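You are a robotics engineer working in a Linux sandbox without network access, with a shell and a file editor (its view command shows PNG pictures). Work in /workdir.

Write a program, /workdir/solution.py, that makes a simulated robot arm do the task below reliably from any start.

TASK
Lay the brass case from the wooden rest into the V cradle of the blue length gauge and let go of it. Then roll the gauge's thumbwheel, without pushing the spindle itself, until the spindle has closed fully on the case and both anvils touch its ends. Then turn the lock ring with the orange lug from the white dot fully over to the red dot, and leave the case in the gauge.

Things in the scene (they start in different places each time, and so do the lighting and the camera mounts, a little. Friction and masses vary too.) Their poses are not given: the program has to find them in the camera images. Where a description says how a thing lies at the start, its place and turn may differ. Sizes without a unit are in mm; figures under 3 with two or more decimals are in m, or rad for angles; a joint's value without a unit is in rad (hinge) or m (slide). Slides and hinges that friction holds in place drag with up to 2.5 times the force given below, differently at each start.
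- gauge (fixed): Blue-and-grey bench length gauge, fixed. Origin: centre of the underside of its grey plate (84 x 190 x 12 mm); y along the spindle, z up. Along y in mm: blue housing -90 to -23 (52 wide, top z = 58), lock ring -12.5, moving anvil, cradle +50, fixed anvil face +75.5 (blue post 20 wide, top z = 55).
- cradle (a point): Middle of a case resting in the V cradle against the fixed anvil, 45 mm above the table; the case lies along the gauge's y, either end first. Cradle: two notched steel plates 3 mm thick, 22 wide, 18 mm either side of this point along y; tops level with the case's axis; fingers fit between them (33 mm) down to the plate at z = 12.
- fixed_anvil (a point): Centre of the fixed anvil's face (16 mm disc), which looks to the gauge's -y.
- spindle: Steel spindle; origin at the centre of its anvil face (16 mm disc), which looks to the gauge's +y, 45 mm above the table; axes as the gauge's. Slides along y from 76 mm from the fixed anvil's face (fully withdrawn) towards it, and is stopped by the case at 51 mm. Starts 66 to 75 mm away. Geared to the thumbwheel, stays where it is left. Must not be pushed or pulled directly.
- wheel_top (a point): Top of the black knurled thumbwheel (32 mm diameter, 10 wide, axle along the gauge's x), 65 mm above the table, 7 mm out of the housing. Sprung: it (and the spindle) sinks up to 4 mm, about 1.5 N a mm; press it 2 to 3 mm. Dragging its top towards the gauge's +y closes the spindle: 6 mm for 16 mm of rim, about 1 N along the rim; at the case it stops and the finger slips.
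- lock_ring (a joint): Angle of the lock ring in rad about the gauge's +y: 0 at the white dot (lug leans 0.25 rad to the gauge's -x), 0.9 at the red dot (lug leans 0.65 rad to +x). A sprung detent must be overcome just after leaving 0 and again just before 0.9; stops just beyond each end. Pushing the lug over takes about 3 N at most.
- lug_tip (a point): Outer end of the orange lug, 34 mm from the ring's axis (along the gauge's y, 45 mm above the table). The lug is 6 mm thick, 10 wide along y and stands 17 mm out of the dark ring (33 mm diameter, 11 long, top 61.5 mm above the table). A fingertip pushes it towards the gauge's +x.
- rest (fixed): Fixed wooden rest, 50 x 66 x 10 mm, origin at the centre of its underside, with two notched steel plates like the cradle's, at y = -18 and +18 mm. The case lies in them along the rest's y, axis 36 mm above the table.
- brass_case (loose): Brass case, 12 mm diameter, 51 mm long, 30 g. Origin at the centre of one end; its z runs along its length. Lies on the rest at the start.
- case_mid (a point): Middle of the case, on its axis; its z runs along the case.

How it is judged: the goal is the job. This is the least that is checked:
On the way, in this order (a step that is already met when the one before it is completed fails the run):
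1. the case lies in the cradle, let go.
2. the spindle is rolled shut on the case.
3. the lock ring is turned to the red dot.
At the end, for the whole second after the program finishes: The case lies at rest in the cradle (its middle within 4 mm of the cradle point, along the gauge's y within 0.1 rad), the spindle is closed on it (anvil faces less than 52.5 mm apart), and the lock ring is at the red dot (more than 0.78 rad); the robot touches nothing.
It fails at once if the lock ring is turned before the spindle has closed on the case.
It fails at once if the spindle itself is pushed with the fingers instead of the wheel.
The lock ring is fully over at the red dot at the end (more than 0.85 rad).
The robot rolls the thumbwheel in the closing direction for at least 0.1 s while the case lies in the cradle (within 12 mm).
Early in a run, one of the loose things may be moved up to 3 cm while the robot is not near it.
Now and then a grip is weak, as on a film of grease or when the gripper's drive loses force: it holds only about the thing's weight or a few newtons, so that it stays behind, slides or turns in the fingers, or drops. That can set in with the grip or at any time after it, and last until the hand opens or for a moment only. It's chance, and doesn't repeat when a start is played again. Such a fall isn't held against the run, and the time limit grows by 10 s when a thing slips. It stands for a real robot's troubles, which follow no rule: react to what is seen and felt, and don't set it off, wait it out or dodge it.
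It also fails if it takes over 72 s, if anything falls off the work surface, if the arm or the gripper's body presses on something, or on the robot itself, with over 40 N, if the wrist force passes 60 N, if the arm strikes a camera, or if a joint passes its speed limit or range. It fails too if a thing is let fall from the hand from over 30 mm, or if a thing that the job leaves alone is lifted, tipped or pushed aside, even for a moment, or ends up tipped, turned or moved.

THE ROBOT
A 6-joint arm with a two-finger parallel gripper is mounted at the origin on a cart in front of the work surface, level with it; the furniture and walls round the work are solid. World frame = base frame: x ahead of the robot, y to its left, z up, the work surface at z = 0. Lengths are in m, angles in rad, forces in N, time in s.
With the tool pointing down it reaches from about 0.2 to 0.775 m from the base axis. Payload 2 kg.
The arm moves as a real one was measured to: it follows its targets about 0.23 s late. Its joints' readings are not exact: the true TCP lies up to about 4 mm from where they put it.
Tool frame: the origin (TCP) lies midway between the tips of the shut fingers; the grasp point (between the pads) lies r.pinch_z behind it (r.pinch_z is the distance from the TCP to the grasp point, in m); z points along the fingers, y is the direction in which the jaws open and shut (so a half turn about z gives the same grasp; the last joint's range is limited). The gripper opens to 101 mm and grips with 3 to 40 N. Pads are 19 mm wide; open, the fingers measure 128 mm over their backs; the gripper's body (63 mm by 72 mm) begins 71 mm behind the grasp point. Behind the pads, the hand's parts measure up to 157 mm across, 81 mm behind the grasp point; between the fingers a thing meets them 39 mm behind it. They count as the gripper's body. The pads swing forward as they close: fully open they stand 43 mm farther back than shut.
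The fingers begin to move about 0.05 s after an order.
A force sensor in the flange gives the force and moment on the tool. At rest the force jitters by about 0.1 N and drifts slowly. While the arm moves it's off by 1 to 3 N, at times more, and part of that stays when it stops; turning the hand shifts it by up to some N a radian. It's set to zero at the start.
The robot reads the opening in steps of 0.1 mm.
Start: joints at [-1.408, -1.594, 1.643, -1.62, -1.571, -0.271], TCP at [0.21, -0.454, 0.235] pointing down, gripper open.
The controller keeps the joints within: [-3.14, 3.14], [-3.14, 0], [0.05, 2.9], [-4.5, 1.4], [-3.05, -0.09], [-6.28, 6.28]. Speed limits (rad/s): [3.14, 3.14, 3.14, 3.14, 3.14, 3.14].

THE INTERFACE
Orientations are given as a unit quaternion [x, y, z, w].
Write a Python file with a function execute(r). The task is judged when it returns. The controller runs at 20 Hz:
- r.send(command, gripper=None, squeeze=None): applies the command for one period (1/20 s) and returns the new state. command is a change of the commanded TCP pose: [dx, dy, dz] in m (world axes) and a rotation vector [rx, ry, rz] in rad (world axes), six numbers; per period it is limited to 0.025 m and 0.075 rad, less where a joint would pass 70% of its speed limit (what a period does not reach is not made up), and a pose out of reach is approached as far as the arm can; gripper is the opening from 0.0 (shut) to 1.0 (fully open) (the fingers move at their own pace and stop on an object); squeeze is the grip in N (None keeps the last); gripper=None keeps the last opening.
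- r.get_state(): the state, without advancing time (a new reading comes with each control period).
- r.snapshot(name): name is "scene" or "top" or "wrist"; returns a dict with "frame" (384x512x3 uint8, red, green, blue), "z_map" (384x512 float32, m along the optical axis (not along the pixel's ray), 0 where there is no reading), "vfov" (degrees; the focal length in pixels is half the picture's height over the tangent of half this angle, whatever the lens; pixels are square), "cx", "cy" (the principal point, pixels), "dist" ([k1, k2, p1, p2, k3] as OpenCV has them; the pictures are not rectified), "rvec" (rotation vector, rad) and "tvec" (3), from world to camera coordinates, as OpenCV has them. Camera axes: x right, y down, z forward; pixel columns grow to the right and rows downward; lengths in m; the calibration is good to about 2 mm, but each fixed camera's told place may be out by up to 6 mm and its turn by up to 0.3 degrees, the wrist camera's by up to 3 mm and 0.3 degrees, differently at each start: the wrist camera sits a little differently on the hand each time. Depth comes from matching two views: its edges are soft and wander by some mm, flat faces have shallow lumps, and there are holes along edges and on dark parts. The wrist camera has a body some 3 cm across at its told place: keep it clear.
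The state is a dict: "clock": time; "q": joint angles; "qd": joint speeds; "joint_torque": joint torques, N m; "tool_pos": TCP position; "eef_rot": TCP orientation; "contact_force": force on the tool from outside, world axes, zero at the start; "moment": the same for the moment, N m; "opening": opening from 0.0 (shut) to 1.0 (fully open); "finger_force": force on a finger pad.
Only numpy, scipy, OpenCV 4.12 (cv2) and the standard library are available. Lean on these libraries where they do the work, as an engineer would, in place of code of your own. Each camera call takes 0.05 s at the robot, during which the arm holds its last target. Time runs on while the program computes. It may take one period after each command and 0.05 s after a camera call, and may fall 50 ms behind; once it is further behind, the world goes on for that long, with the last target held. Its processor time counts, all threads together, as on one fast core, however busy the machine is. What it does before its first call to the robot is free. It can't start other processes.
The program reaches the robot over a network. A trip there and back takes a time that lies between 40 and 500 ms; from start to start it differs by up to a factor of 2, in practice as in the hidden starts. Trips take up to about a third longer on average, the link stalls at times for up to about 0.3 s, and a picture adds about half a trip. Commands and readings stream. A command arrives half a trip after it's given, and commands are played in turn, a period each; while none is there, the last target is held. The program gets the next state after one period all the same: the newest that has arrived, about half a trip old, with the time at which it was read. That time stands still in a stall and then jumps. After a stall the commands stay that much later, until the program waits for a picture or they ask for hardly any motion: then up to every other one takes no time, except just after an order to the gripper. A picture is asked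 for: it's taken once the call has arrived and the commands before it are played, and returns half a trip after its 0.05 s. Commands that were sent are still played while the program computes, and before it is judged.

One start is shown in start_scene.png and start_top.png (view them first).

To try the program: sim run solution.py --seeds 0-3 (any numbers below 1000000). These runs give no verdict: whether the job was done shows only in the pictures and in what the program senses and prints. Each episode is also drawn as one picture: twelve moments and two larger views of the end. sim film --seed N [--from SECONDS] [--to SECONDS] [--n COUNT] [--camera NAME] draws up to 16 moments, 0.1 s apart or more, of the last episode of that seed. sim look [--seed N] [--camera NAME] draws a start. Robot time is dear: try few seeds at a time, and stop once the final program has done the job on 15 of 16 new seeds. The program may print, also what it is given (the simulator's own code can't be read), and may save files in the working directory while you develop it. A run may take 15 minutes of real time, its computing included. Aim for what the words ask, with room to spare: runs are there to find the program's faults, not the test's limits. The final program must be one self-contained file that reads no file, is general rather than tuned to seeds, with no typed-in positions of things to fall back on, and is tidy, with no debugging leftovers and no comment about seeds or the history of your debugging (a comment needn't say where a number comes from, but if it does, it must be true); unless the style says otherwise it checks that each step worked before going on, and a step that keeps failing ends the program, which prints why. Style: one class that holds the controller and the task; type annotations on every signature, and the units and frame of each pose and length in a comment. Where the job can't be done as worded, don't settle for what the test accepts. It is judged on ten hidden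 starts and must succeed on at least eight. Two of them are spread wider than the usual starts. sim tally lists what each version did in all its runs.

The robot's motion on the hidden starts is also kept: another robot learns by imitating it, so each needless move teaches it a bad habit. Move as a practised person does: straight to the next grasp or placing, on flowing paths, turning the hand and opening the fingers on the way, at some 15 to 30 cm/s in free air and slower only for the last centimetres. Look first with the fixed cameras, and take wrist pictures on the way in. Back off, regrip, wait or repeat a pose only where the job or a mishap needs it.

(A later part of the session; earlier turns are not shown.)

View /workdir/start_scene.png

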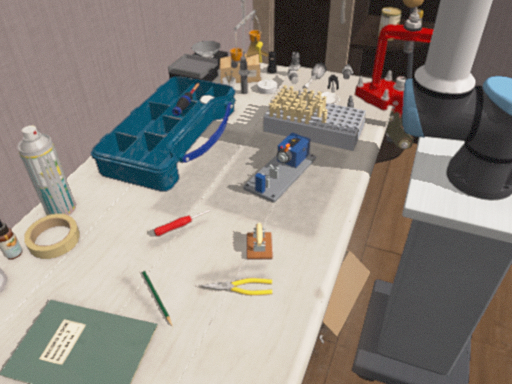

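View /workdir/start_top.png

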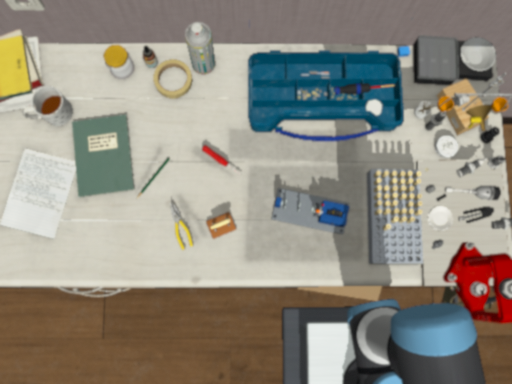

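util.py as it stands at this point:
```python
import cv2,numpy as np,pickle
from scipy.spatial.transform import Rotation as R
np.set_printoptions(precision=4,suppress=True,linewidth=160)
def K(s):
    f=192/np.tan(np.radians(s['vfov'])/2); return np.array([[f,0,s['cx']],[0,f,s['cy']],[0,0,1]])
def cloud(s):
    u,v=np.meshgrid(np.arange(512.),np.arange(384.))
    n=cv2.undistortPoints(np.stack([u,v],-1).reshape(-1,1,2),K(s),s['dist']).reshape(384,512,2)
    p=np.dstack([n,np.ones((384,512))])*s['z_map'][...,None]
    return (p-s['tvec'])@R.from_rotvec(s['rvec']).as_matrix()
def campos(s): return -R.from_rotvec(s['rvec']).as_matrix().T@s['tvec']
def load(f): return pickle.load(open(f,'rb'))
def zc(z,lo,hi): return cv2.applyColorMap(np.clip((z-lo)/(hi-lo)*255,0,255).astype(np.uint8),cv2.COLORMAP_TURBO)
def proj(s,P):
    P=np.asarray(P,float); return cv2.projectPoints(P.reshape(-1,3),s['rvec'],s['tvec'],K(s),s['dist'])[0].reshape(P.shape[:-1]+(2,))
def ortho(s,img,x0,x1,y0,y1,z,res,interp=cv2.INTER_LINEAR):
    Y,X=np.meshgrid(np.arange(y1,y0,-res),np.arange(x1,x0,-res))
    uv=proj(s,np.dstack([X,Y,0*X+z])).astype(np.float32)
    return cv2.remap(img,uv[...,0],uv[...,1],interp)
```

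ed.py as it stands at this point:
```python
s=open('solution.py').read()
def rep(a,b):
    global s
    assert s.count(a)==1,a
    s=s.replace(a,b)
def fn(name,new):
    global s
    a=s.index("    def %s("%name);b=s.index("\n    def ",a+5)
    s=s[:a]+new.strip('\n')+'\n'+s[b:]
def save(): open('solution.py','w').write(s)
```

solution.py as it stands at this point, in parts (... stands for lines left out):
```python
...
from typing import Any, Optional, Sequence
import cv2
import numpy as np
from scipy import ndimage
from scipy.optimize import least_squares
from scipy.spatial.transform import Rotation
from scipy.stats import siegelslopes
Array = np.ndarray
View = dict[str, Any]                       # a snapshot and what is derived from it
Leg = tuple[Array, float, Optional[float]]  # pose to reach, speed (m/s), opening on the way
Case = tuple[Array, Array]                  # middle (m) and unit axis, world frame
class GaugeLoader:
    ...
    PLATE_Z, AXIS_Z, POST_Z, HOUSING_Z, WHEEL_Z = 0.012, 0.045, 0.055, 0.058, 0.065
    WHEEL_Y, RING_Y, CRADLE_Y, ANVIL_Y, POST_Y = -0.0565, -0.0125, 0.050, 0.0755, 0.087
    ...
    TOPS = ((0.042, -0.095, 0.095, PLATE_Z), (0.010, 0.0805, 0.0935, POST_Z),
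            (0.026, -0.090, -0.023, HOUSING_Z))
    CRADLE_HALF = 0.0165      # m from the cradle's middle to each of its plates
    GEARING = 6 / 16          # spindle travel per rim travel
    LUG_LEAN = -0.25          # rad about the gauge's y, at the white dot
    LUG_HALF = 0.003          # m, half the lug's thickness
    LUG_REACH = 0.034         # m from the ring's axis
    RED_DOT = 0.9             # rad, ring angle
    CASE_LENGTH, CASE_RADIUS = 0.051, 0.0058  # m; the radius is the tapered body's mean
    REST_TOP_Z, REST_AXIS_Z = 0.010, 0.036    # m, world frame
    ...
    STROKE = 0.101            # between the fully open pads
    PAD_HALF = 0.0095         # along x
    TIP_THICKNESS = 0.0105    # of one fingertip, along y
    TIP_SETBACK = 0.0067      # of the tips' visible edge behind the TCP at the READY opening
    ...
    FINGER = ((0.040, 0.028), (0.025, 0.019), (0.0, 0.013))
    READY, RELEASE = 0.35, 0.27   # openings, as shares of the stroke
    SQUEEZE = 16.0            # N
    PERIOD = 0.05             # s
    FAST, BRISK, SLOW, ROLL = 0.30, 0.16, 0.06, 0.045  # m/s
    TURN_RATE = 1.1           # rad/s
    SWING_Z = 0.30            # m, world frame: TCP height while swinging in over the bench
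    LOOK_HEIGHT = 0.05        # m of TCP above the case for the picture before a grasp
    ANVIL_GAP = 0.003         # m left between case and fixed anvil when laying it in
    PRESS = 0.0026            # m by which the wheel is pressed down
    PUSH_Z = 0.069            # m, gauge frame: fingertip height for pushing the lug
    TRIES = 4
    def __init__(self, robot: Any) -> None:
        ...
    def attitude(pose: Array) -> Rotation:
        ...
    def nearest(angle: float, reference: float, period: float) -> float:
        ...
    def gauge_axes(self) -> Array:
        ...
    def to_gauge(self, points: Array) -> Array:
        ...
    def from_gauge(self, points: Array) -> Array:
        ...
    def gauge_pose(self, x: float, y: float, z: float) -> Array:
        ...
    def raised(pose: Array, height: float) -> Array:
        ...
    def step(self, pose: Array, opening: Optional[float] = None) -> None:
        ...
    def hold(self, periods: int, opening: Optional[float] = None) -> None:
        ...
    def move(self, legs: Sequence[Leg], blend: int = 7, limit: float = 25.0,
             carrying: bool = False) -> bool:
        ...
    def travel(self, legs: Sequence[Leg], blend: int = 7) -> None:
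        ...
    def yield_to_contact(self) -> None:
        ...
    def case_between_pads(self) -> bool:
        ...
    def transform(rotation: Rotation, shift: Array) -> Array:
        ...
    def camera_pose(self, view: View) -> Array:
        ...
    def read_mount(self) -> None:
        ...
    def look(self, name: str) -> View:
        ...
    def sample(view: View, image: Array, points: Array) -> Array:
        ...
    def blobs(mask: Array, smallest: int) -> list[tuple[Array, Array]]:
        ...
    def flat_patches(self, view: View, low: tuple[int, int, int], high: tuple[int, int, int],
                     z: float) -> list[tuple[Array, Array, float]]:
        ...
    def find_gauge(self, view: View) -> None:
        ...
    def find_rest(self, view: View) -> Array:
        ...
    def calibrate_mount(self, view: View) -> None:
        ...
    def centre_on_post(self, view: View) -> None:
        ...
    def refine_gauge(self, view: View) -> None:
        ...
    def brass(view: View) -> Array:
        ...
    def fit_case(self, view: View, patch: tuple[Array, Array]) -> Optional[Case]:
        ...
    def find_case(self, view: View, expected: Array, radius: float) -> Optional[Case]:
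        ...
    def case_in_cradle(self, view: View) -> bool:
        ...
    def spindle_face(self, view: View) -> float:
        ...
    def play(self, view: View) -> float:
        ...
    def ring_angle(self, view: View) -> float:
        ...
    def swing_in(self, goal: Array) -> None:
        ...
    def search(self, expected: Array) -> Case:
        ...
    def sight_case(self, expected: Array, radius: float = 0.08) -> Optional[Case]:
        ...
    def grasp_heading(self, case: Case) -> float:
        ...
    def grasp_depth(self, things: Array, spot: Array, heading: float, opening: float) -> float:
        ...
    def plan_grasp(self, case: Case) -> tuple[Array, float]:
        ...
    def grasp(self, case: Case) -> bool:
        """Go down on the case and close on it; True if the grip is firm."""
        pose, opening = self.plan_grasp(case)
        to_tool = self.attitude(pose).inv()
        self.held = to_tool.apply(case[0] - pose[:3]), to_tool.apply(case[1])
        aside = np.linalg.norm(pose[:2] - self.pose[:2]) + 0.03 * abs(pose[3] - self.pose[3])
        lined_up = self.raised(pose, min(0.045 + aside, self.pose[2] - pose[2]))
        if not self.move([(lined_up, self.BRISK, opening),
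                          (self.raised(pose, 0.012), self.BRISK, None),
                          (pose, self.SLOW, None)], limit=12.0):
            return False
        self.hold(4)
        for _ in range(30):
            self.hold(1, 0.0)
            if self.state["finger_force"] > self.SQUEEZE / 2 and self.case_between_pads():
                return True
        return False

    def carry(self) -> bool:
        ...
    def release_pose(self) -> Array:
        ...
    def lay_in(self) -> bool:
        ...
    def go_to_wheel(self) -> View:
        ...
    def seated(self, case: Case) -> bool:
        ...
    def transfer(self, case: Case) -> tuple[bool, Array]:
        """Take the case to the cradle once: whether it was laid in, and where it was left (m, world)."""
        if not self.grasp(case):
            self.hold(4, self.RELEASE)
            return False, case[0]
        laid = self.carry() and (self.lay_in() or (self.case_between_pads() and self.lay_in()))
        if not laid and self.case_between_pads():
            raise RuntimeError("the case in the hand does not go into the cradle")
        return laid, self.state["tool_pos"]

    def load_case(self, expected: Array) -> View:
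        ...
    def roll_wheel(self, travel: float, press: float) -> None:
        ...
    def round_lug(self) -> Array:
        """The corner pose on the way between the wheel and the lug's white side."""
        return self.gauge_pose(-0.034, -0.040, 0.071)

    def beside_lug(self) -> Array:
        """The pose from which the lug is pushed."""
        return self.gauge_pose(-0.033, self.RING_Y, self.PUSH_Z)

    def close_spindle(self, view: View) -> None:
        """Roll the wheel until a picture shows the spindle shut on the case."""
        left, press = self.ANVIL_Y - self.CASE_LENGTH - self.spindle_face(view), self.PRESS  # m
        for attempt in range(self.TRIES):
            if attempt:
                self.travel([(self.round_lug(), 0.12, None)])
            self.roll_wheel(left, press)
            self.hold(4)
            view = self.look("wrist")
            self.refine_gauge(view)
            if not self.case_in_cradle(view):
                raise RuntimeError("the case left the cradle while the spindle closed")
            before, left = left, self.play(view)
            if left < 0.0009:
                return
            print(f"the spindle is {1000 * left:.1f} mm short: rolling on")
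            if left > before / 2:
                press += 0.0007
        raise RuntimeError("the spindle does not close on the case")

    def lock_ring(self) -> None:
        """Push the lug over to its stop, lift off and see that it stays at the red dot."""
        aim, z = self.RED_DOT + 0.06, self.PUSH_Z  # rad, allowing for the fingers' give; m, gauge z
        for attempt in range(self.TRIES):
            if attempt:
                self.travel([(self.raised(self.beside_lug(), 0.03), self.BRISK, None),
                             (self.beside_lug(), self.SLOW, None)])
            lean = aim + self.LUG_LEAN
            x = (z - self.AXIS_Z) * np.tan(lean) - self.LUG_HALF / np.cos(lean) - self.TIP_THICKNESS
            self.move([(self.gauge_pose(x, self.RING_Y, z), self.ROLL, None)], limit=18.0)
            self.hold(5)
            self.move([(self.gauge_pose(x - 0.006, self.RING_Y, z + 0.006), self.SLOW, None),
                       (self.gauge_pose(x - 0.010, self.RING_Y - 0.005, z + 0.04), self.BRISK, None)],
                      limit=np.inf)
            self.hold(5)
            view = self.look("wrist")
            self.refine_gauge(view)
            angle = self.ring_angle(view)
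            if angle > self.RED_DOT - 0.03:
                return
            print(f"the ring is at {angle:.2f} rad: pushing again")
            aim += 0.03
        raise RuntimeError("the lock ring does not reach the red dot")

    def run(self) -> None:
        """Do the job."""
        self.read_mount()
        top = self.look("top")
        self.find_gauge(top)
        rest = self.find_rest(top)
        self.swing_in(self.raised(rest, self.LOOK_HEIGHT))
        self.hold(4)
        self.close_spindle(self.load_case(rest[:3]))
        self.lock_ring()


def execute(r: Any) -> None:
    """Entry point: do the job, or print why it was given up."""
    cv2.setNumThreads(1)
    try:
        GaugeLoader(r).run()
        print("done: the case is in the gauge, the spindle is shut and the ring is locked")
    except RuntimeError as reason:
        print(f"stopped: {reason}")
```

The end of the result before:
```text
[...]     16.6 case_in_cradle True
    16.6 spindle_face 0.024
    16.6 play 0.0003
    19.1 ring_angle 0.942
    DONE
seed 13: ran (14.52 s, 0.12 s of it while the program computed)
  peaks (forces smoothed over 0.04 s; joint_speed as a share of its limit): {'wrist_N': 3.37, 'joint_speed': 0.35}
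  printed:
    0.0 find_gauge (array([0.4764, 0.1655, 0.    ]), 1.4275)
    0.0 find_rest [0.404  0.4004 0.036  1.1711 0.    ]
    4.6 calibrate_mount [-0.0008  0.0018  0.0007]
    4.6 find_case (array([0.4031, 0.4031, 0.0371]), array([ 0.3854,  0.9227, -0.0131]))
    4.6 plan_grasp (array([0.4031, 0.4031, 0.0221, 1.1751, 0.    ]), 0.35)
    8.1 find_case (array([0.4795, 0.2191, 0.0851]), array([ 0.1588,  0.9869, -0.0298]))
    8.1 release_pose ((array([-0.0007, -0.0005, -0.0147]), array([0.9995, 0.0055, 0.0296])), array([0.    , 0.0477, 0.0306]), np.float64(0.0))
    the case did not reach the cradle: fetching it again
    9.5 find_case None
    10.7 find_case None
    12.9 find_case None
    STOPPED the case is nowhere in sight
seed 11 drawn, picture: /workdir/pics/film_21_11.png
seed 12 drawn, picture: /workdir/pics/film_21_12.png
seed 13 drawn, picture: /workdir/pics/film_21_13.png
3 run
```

```bash
cd /workdir; sim film --seed 13 --from 8 --to 13 --n 12 --camera scene; python3 - <<'E'
from util import *
a=load('data/run13.pkl')['pics'][4:7]+load('data/run11.pkl')['pics'][3:6]
f=[p['frame'][...,::-1] for p in a]
cv2.imwrite('b.png',np.vstack([np.hstack(f[:3]),np.hstack(f[3:])]))
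E
```

View /workdir/b.png

```text
picture: /workdir/pics/part_0_13.png
```

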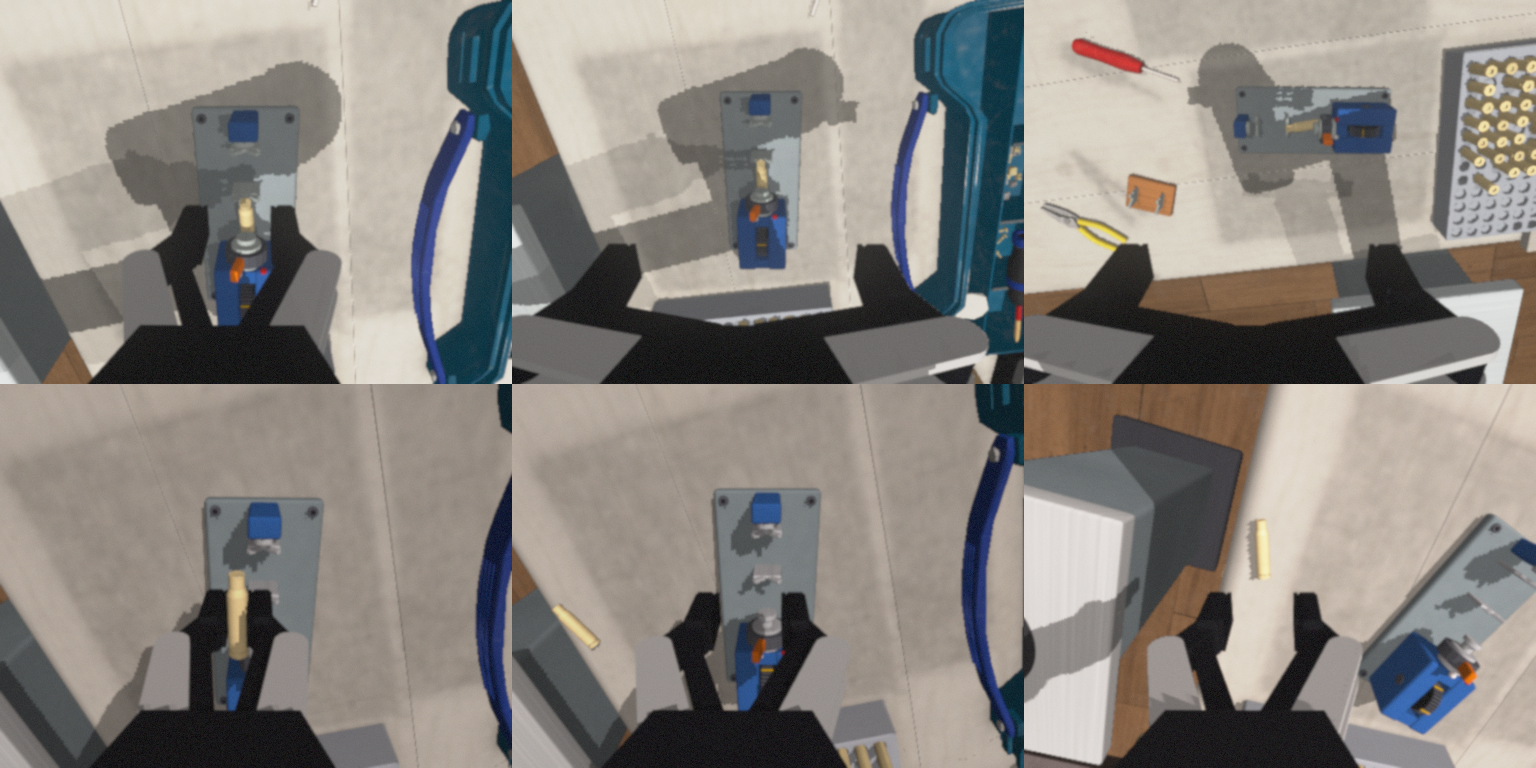

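```bash
cd /workdir; python3 - <<'E'
from ed import *
rep('''        for _ in range(30):
            self.hold(1, 0.0)
            if self.state["finger_force"] > self.SQUEEZE / 2 and self.case_between_pads():
                return True
        return False
''','''        deadline = self.state["clock"] + 2.0
        while self.state["clock"] < deadline:
            self.hold(1, 0.0)
            if self.case_between_pads():
                if self.state["finger_force"] > self.SQUEEZE / 2:
                    return True
                deadline = min(deadline, self.state["clock"] + 0.25)  # the grip's rise time
        return False
''')
rep('def close_spindle(self, view: View) -> None:\n        """Roll the wheel until a picture shows the spindle shut on the case."""','def close_spindle(self, view: View) -> float:\n        """Roll the wheel until a picture shows the spindle shut; returns the play seen (m)."""')
rep("if left < 0.0009:\n                return\n","if left < 0.0008:  # about a pixel\n                return left\n")
rep('def lock_ring(self) -> None:\n        """Push the lug over to its stop, lift off and see that it stays at the red dot."""','def lock_ring(self) -> float:\n        """Push the lug to its stop, lift off and see that it stays; returns the angle (rad)."""')
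rep("if angle > self.RED_DOT - 0.03:\n                return\n","if angle > self.RED_DOT - 0.02:\n                return angle\n")
rep('''        self.close_spindle(self.load_case(rest[:3]))
        self.lock_ring()
''','''        play = self.close_spindle(self.load_case(rest[:3]))
        angle = self.lock_ring()
        print(f"done: case in the cradle, anvils {1000 * (self.CASE_LENGTH + play):.1f} mm apart, "
              f"ring at {angle:.2f} rad")
''')
rep('''        print("done: the case is in the gauge, the spindle is shut and the ring is locked")
''','')
rep('''"""Take the case to the cradle once: whether it was laid in, and where it was left (m, world)."""''','''"""Take the case to the cradle once.

        Returns whether it was laid in, and about where it left the hand (m, world frame).
        """''')
save()
E
sed -n 22,80p solution.py; sed -n '/--- task/,$p' solution.py; awk 'length>102' solution.py; wc -l solution.py; sim run solution.py --seeds 100-103
```

```text
Leg = tuple[Array, float, Optional[float]]  # pose to reach, speed (m/s), opening on the way
Case = tuple[Array, Array]                  # middle (m) and unit axis, world frame


class GaugeLoader:
    """Motion, perception and task sequence for one run."""

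    # The gauge (m, gauge frame).
    PLATE_Z, AXIS_Z, POST_Z, HOUSING_Z, WHEEL_Z = 0.012, 0.045, 0.055, 0.058, 0.065
    WHEEL_Y, RING_Y, CRADLE_Y, ANVIL_Y, POST_Y = -0.0565, -0.0125, 0.050, 0.0755, 0.087
    # Its flat tops: half width, y from, y to, z (m, gauge frame).
    TOPS = ((0.042, -0.095, 0.095, PLATE_Z), (0.010, 0.0805, 0.0935, POST_Z),
            (0.026, -0.090, -0.023, HOUSING_Z))
    CRADLE_HALF = 0.0165      # m from the cradle's middle to each of its plates
    GEARING = 6 / 16          # spindle travel per rim travel
    LUG_LEAN = -0.25          # rad about the gauge's y, at the white dot
    LUG_HALF = 0.003          # m, half the lug's thickness
    LUG_REACH = 0.034         # m from the ring's axis
    RED_DOT = 0.9             # rad, ring angle

    CASE_LENGTH, CASE_RADIUS = 0.051, 0.0058  # m; the radius is the tapered body's mean
    REST_TOP_Z, REST_AXIS_Z = 0.010, 0.036    # m, world frame

    # The hand (m, tool frame).
    STROKE = 0.101            # between the fully open pads
    PAD_HALF = 0.0095         # along x
    TIP_THICKNESS = 0.0105    # of one fingertip, along y
    TIP_SETBACK = 0.0067      # of the tips' visible edge behind the TCP at the READY opening
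    # A finger in tiers: from what height above its tip, and its thickness along y there.
    FINGER = ((0.040, 0.028), (0.025, 0.019), (0.0, 0.013))
    READY, RELEASE = 0.35, 0.27   # openings, as shares of the stroke
    SQUEEZE = 16.0            # N

    PERIOD = 0.05             # s
    FAST, BRISK, SLOW, ROLL = 0.30, 0.16, 0.06, 0.045  # m/s
    TURN_RATE = 1.1           # rad/s
    SWING_Z = 0.30            # m, world frame: TCP height while swinging in over the bench
    LOOK_HEIGHT = 0.05        # m of TCP above the case for the picture before a grasp
    ANVIL_GAP = 0.003         # m left between case and fixed anvil when laying it in
    PRESS = 0.0026            # m by which the wheel is pressed down
    PUSH_Z = 0.069            # m, gauge frame: fingertip height for pushing the lug
    TRIES = 4

    def __init__(self, robot: Any) -> None:
        self.robot = robot
        self.state = robot.get_state()
        tool_x = Rotation.from_quat(self.state["eef_rot"]).apply([1, 0, 0])
        # The commanded pose (world frame).
        self.pose = np.r_[self.state["tool_pos"], np.arctan2(tool_x[1], tool_x[0]), 0.0]
        self.mount = np.eye(4)            # wrist camera as told, tool frame (m)
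        self.mount_error: Optional[Array] = None  # m, tool frame: seen place minus true place
        self.origin = np.zeros(3)         # of the gauge (m, world frame)
        self.heading = 0.0                # of the gauge's y (rad, world frame)
        self.surroundings = np.empty((0, 3))  # points last seen round the case (m, world frame)
        self.held = np.zeros(3), np.zeros(3)  # the gripped case's middle (m) and axis, tool frame

    # ------------------------------------------------------------------ frames

    @staticmethod
    # -------------------------------------------------------------------- task

    def swing_in(self, goal: Array) -> None:
        """Swing round the base, clear of the tall things at the bench's edge, down to a pose."""
        share = np.linspace(0, 1, 25)[1:]
        path = self.pose + share[:, None] * (goal - self.pose)
        start, end = complex(*self.pose[:2]), complex(*goal[:2])
        arc = np.exp(np.log(start) + share * (np.log(end) - np.log(start)))
        path[:, 0], path[:, 1] = arc.real, arc.imag
        path[:, 2] = np.interp(share, [0, 0.15, 0.4, 0.9, 1],
                               [self.pose[2], self.SWING_Z, self.SWING_Z, goal[2] + 0.045, goal[2]])
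        self.travel([(pose, self.FAST, self.READY) for pose in path], blend=11)

    def search(self, expected: Array) -> Case:
        """Look for a strayed case near the expected point (m, world frame), from ever higher."""
        low = 0.10  # m, world frame: clear of the gauge
        for height, turn in ((low, 0.0), (0.19, 0.0), (0.26, -np.pi / 2)):  # m, world frame; rad
            heading = self.pose[3] if height == low else self.heading + turn
            self.travel([(self.raised(self.pose, max(low - self.pose[2], 0)), self.BRISK, None),
                         (np.r_[expected[:2], height, heading, 0], self.FAST,
                          self.READY if height == low else 1.0)])
            self.hold(6)
            case = self.sight_case(expected, 0.35)
            if case is None:
                continue
            over = np.r_[case[0][:2], low, self.grasp_heading(case), 0.0]
            if np.linalg.norm((over - self.pose)[:3]) < 0.04 and abs(over[3] - self.pose[3]) < 0.4:
                return case
            self.travel([(over, self.FAST, self.READY)])
            self.hold(4)
            return self.sight_case(case[0]) or case
        raise RuntimeError("the case is nowhere in sight")

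    def sight_case(self, expected: Array, radius: float = 0.08) -> Optional[Case]:
        """Look for the case within a radius (m) of the expected point (m, world frame)."""
        view = self.look("wrist")
        if self.mount_error is None:
            self.calibrate_mount(view)
        # Depth is smeared behind outlines, so only the foremost points count as things in the way.
        depth = np.where(view["z_map"] > 0, view["z_map"], np.float32(np.inf))
        solid = (view["z_map"] > 0) & (depth < cv2.erode(depth, np.ones((5, 5))) + 0.005)
        below_hand = view["points"][..., 2] < view["tool"][2, 3] - 0.008
        self.surroundings = view["points"][solid & below_hand]
        return self.find_case(view, expected, radius)

    def grasp_heading(self, case: Case) -> float:
        """The heading (rad, world frame) along the case that leaves the least turn to the gauge."""
        return self.nearest(np.arctan2(case[1][1], case[1][0]), self.heading, np.pi)

    def grasp_depth(self, things: Array, spot: Array, heading: float, opening: float) -> float:
        """How far (m) the tips can go below a spot, past the things (points; both m, world frame)."""
        x, y, z = Rotation.from_euler("z", -heading).apply(things - spot).T  # m, x along tool x
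        room = np.full(len(things), 1.0)
        for height, thickness in self.FINGER:
            under = (abs(x) < self.PAD_HALF + 0.003) \
                & (abs(y) < opening * self.STROKE / 2 + thickness + 0.002)
            room[under] = height - z[under]
        free = np.partition(room, 8)[8]  # the few highest points are noise
        return min(self.robot.pinch_z, free - np.clip(free / 2 - 0.002, 0.0003, 0.005))

    def plan_grasp(self, case: Case) -> tuple[Array, float]:
        """Pose and opening that take the case as deep and as centrally as things round it allow.

        Where no square grip fits, the hand comes askew and the closing pads turn the case.
        """
        middle, axis = case
        heading = self.grasp_heading(case)
        things = self.surroundings[(abs(self.surroundings - middle)[:, :2] < 0.06).all(axis=1)]
        off_axis = np.linalg.norm(np.cross(things - middle, axis), axis=1)
        things = things[off_axis > self.CASE_RADIUS + 0.003]
        if self.grasp_depth(things, middle, heading, self.READY) >= self.robot.pinch_z:
            return np.r_[middle - [0, 0, self.robot.pinch_z], heading, 0.0], self.READY
        for twist in (0.0, 0.35, -0.35, 0.7, -0.7):  # rad
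            options = []
            for opening in (self.READY,) if twist else (self.READY, 0.25, 0.18):
                for shift in np.linspace(-0.020, 0.020, 11):  # m along the case
                    spot = middle + shift * axis
                    depth = self.grasp_depth(things, spot, heading + twist, opening)
                    if depth > 0.002:
                        options.append((depth - 0.2 * abs(shift) + 0.01 * opening,
                                        spot - [0, 0, depth], opening))
            if options:
                _, tcp, opening = max(options, key=lambda option: option[0])
                return np.r_[tcp, heading + twist, 0.0], opening
        raise RuntimeError("the case lies where the fingers cannot get round it")

    def grasp(self, case: Case) -> bool:
        """Go down on the case and close on it; True if the grip is firm."""
        pose, opening = self.plan_grasp(case)
        to_tool = self.attitude(pose).inv()
        self.held = to_tool.apply(case[0] - pose[:3]), to_tool.apply(case[1])
        aside = np.linalg.norm(pose[:2] - self.pose[:2]) + 0.03 * abs(pose[3] - self.pose[3])
        lined_up = self.raised(pose, min(0.045 + aside, self.pose[2] - pose[2]))
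        if not self.move([(lined_up, self.BRISK, opening),
                          (self.raised(pose, 0.012), self.BRISK, None),
                          (pose, self.SLOW, None)], limit=12.0):
            return False
        self.hold(4)
        deadline = self.state["clock"] + 2.0
        while self.state["clock"] < deadline:
            self.hold(1, 0.0)
            if self.case_between_pads():
                if self.state["finger_force"] > self.SQUEEZE / 2:
                    return True
                deadline = min(deadline, self.state["clock"] + 0.25)  # the grip's rise time
        return False

    def carry(self) -> bool:
        """Lift the case over the post to above the cradle; True if it is still in the hand."""
        over = self.gauge_pose(0, self.CRADLE_Y - self.ANVIL_GAP, self.POST_Z + 0.014)
        over[2] += self.CASE_LENGTH / 2 * abs(self.held[1][2])
        # From beside or behind the cradle the way leads past the lug, which stands higher.
        past_lug = self.to_gauge(self.pose[:3])[1] < self.CRADLE_Y - 0.015
        z = over[2] + (0.031 if past_lug else 0.007)
        lifted = np.r_[self.pose[:2], z - 0.010, self.pose[3:]]
        crest, onward = lifted + 0.15 * (over - lifted), lifted + 0.8 * (over - lifted)
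        crest[2] = onward[2] = z
        return self.move([(lifted, self.BRISK, None), (crest, 0.2, None), (onward, 0.25, None),
                          (over, self.BRISK, None)], carrying=True)

    def release_pose(self) -> Array:
        """The pose that puts the case, as it sits in the hand, into the cradle."""
        middle, axis = self.held
        tilt = np.arctan(axis[2] / axis[0])
        pose = self.gauge_pose(0, self.CRADLE_Y - self.ANVIL_GAP, self.AXIS_Z + 0.0003)
        if abs(tilt) > 0.07:
            # Level the case as far as the cradle leaves room; its low end takes up the rest.
            pose[4] = -np.clip(tilt, -0.15, 0.15)
            pose[2] += self.CASE_LENGTH / 3 * abs(np.sin(tilt + pose[4]))
        pose[:3] -= self.attitude(pose).apply(middle * [1, 0, 1])
        # With an off-centre grip the fingers stay above the plates and short of the fixed anvil.
        x, y, z = self.to_gauge(pose[:3])
        if abs(y - self.CRADLE_Y) + self.PAD_HALF > self.CRADLE_HALF - 0.001:
            z = max(z, self.AXIS_Z + 0.002)
        y = min(y, self.ANVIL_Y - self.PAD_HALF - 0.0015)
        return np.r_[self.from_gauge(np.array([x, y, z])), pose[3:]]

    def lay_in(self) -> bool:
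        """See how the case sits in the hand, lower it into the cradle and let go."""
        self.hold(4)
        view = self.look("wrist")
        self.centre_on_post(view)
        self.refine_gauge(view)
        if not self.case_between_pads():
            return False
        axes, tcp = view["tool"][:3, :3], view["tool"][:3, 3]
        case = self.find_case(view, tcp, 0.03)
        if case is not None:
            self.held = (case[0] - tcp) @ axes, case[1] @ axes
            if self.held[0][2] > self.CASE_RADIUS:  # already beyond the fingertips
                return False
        pose = self.release_pose()
        over = np.r_[pose[:2], self.pose[2] - 0.005, pose[3:]]
        if not self.move([(over, self.BRISK, None), ((over + pose) / 2, self.BRISK, None),
                          (pose, self.SLOW, None)], limit=12.0, carrying=True):
            self.travel([(self.raised(over, 0.005), self.BRISK, None)])
            return False
        self.hold(7)
        self.hold(3, self.RELEASE)
        return True

    def go_to_wheel(self) -> View:
        """Leave the cradle, shut the fingers on the way over the lug and look from the wheel."""
        clear = self.raised(self.pose, max(self.origin[2] + 0.075 - self.pose[2], 0))
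        over_lug = 0.097  # m, gauge z
        start = self.gauge_pose(0, self.WHEEL_Y - 0.016, self.WHEEL_Z + 0.010)
        self.travel([(clear, self.BRISK, None),
                     (self.gauge_pose(0, 0.025, over_lug), 0.2, None),
                     (self.gauge_pose(0, 0.0, over_lug), 0.2, None),
                     (self.gauge_pose(0, -0.045, over_lug), 0.2, 0.0), (start, self.BRISK, 0.0)])
        self.hold(4)
        view = self.look("wrist")
        self.refine_gauge(view)
        return view

    def seated(self, case: Case) -> bool:
        """Whether a case lies in both notches of the cradle."""
        off = self.to_gauge(case[0]) - [0, self.CRADLE_Y - self.ANVIL_GAP, self.AXIS_Z]  # m
        return bool((abs(off) < [0.003, 0.005, 0.002]).all()
                    and abs(case[1] @ self.gauge_axes()[1]) > np.cos(0.1))

    def transfer(self, case: Case) -> tuple[bool, Array]:
        """Take the case to the cradle once.

        Returns whether it was laid in, and about where it left the hand (m, world frame).
        """
        if not self.grasp(case):
            self.hold(4, self.RELEASE)
            return False, case[0]
        laid = self.carry() and (self.lay_in() or (self.case_between_pads() and self.lay_in()))
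        if not laid and self.case_between_pads():
            raise RuntimeError("the case in the hand does not go into the cradle")
        return laid, self.state["tool_pos"]

    def load_case(self, expected: Array) -> View:
        """Bring the case from near the expected point (m, world frame) into the cradle.

        Returns the picture that shows it there.
        """
        case = self.sight_case(expected)
        for _ in range(self.TRIES):
            case = case or self.search(expected)
            laid, expected = (True, case[0]) if self.seated(case) else self.transfer(case)
            if laid:
                view = self.go_to_wheel()
                if self.case_in_cradle(view):
                    return view
            print("the case did not reach the cradle: fetching it again")
            case = None
        raise RuntimeError("the case could not be laid in the cradle")

    def roll_wheel(self, travel: float, press: float) -> None:
        """Stroke the wheel, pressed down by `press` (m), for a spindle travel (m) and until it slips.

        Ends beside the lug, on the side of the white dot.
        """
        longest, idle = 0.037, 0.0105  # m of stroke, and the part that does not turn the wheel
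        rim = (travel + 0.0035) / self.GEARING
        count = int(np.ceil(rim / (longest - idle)))
        half = max((rim / count + idle) / 2, 0.012)
        down, up = self.WHEEL_Z - press, self.WHEEL_Z + 0.005
        legs: list[Leg] = []
        for _ in range(count):
            legs += [(self.gauge_pose(0, self.WHEEL_Y - half, up), 0.10, None),
                     (self.gauge_pose(0, self.WHEEL_Y - half, down), 0.025, None),
                     (self.gauge_pose(0, self.WHEEL_Y + half, down), self.ROLL, None),
                     (self.gauge_pose(0, self.WHEEL_Y + half, up), 0.025, None)]
        self.travel(legs + [(self.round_lug(), 0.12, None), (self.beside_lug(), 0.12, None)], blend=3)

    def round_lug(self) -> Array:
        """The corner pose on the way between the wheel and the lug's white side."""
        return self.gauge_pose(-0.034, -0.040, 0.071)

    def beside_lug(self) -> Array:
        """The pose from which the lug is pushed."""
        return self.gauge_pose(-0.033, self.RING_Y, self.PUSH_Z)

    def close_spindle(self, view: View) -> float:
        """Roll the wheel until a picture shows the spindle shut; returns the play seen (m)."""
        left, press = self.ANVIL_Y - self.CASE_LENGTH - self.spindle_face(view), self.PRESS  # m
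        for attempt in range(self.TRIES):
            if attempt:
                self.travel([(self.round_lug(), 0.12, None)])
            self.roll_wheel(left, press)
            self.hold(4)
            view = self.look("wrist")
            self.refine_gauge(view)
            if not self.case_in_cradle(view):
                raise RuntimeError("the case left the cradle while the spindle closed")
            before, left = left, self.play(view)
            if left < 0.0008:  # about a pixel
                return left
            print(f"the spindle is {1000 * left:.1f} mm short: rolling on")
            if left > before / 2:
                press += 0.0007
        raise RuntimeError("the spindle does not close on the case")

    def lock_ring(self) -> float:
        """Push the lug to its stop, lift off and see that it stays; returns the angle (rad)."""
        aim, z = self.RED_DOT + 0.06, self.PUSH_Z  # rad, allowing for the fingers' give; m, gauge z
        for attempt in range(self.TRIES):
            if attempt:
                self.travel([(self.raised(self.beside_lug(), 0.03), self.BRISK, None),
                             (self.beside_lug(), self.SLOW, None)])
            lean = aim + self.LUG_LEAN
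            x = (z - self.AXIS_Z) * np.tan(lean) - self.LUG_HALF / np.cos(lean) - self.TIP_THICKNESS
            self.move([(self.gauge_pose(x, self.RING_Y, z), self.ROLL, None)], limit=18.0)
            self.hold(5)
            self.move([(self.gauge_pose(x - 0.006, self.RING_Y, z + 0.006), self.SLOW, None),
                       (self.gauge_pose(x - 0.010, self.RING_Y - 0.005, z + 0.04), self.BRISK, None)],
                      limit=np.inf)
            self.hold(5)
            view = self.look("wrist")
            self.refine_gauge(view)
            angle = self.ring_angle(view)
            if angle > self.RED_DOT - 0.02:
                return angle
            print(f"the ring is at {angle:.2f} rad: pushing again")
            aim += 0.03
        raise RuntimeError("the lock ring does not reach the red dot")

    def run(self) -> None:
        """Do the job."""
        self.read_mount()
        top = self.look("top")
        self.find_gauge(top)
        rest = self.find_rest(top)
        self.swing_in(self.raised(rest, self.LOOK_HEIGHT))
        self.hold(4)
        play = self.close_spindle(self.load_case(rest[:3]))
        angle = self.lock_ring()
        print(f"done: case in the cradle, anvils {1000 * (self.CASE_LENGTH + play):.1f} mm apart, "
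              f"ring at {angle:.2f} rad")


def execute(r: Any) -> None:
    """Entry point: do the job, or print why it was given up."""
    cv2.setNumThreads(1)
    try:
        GaugeLoader(r).run()
    except RuntimeError as reason:
        print(f"stopped: {reason}")
739 solution.py
seed 100: ran (20.5 s, 0.05 s of it while the program computed)
  peaks (forces smoothed over 0.04 s; joint_speed as a share of its limit): {'wrist_N': 3.84, 'joint_speed': 0.3}
  printed:
    done: case in the cradle, anvils 51.3 mm apart, ring at 0.93 rad
seed 101: ran (21.5 s)
  peaks (forces smoothed over 0.04 s; joint_speed as a share of its limit): {'wrist_N': 4.0, 'joint_speed': 0.18}
  printed:
    done: case in the cradle, anvils 51.2 mm apart, ring at 0.93 rad
seed 102: ran (20.82 s)
  peaks (forces smoothed over 0.04 s; joint_speed as a share of its limit): {'wrist_N': 6.44, 'joint_speed': 0.18}
  printed:
    done: case in the cradle, anvils 51.1 mm apart, ring at 0.92 rad
seed 103: ran (20.7 s)
  peaks (forces smoothed over 0.04 s; joint_speed as a share of its limit): {'wrist_N': 9.32, 'joint_speed': 0.19}
  printed:
    done: case in the cradle, anvils 51.2 mm apart, ring at 0.92 rad
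seed 100 drawn, picture: /workdir/pics/film_25_100.png
seed 101 drawn, picture: /workdir/pics/film_25_101.png
seed 102 drawn, picture: /workdir/pics/film_25_102.png
seed 103 drawn, picture: /workdir/pics/film_25_103.png
4 run
```

View /workdir/pics/film_25_100.png

```bash
cd /workdir; sim run solution.py --seeds 104-109
```

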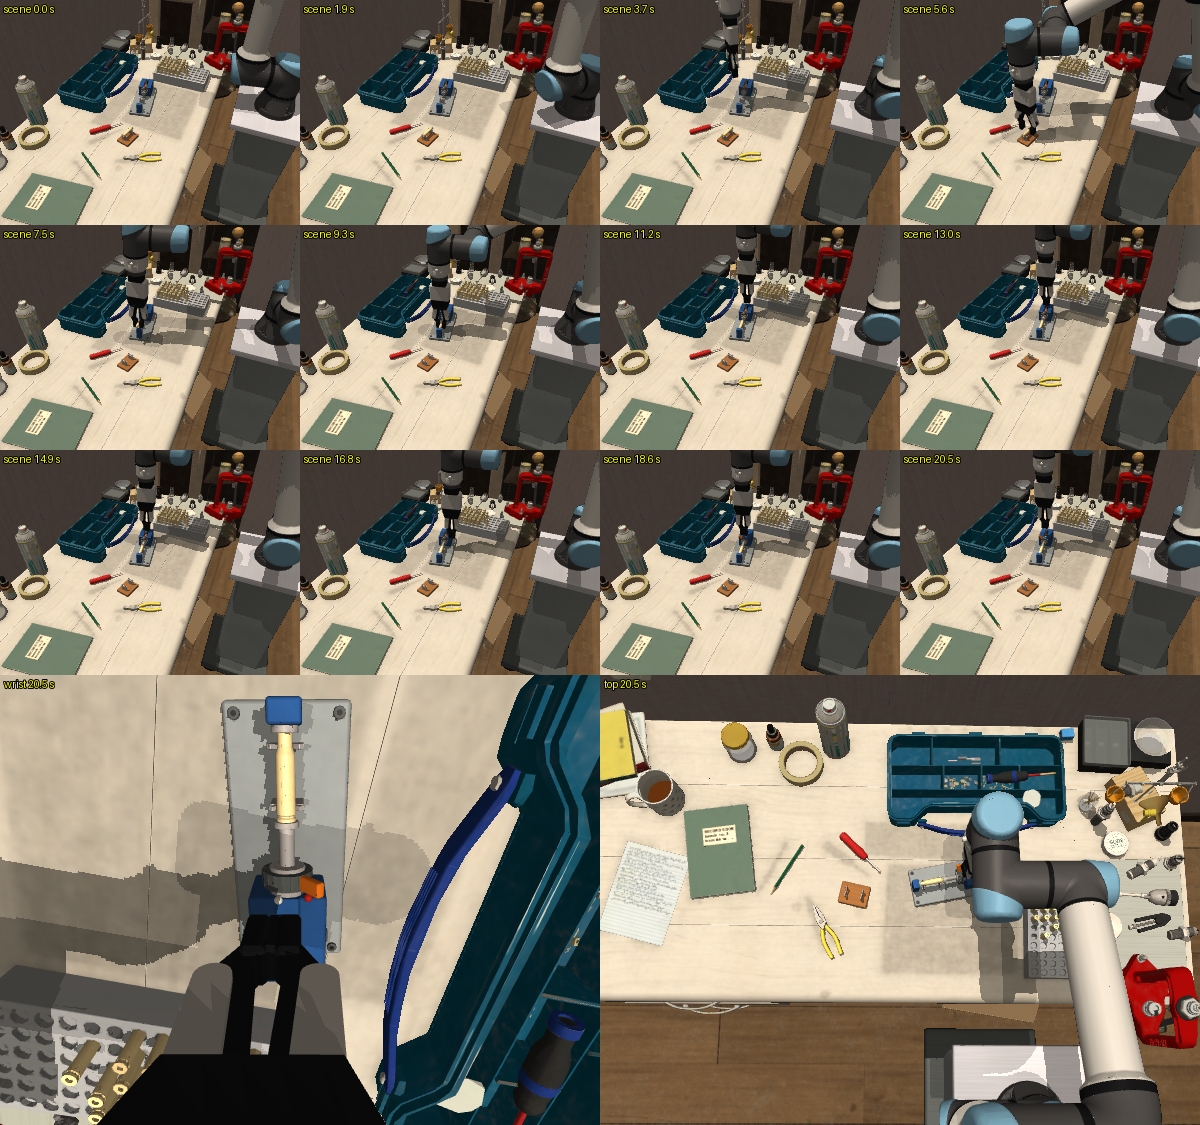

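```text
seed 104: ran (27.17 s)
  peaks (forces smoothed over 0.04 s; joint_speed as a share of its limit): {'wrist_N': 2.73, 'joint_speed': 0.19}
  printed:
    the case did not reach the cradle: fetching it again
    the spindle is 1.6 mm short: rolling on
    done: case in the cradle, anvils 50.9 mm apart, ring at 0.93 rad
seed 105: ran (20.55 s)
  peaks (forces smoothed over 0.04 s; joint_speed as a share of its limit): {'wrist_N': 8.74, 'joint_speed': 0.18}
  printed:
    done: case in the cradle, anvils 51.5 mm apart, ring at 0.93 rad
seed 106: ran (19.27 s, 0.05 s of it while the program computed)
  peaks (forces smoothed over 0.04 s; joint_speed as a share of its limit): {'wrist_N': 5.43, 'joint_speed': 0.21}
  printed:
    done: case in the cradle, anvils 50.9 mm apart, ring at 0.93 rad
seed 107: ran (21.3 s)
  peaks (forces smoothed over 0.04 s; joint_speed as a share of its limit): {'wrist_N': 5.01, 'joint_speed': 0.19}
  printed:
    done: case in the cradle, anvils 51.1 mm apart, ring at 0.94 rad
seed 108: ran (20.39 s)
  peaks (forces smoothed over 0.04 s; joint_speed as a share of its limit): {'wrist_N': 4.01, 'joint_speed': 0.18}
  printed:
    done: case in the cradle, anvils 51.1 mm apart, ring at 0.94 rad
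seed 109: ran (20.62 s)
  peaks (forces smoothed over 0.04 s; joint_speed as a share of its limit): {'wrist_N': 6.23, 'joint_speed': 0.18}
  printed:
    done: case in the cradle, anvils 51.2 mm apart, ring at 0.92 rad
seed 104 drawn, picture: /workdir/pics/film_31_104.png
seed 105 drawn, picture: /workdir/pics/film_31_105.png
seed 106 drawn, picture: /workdir/pics/film_31_106.png
seed 107 drawn, picture: /workdir/pics/film_31_107.png
seed 108 drawn, picture: /workdir/pics/film_31_108.png
seed 109 drawn, picture: /workdir/pics/film_31_109.png
6 run
```

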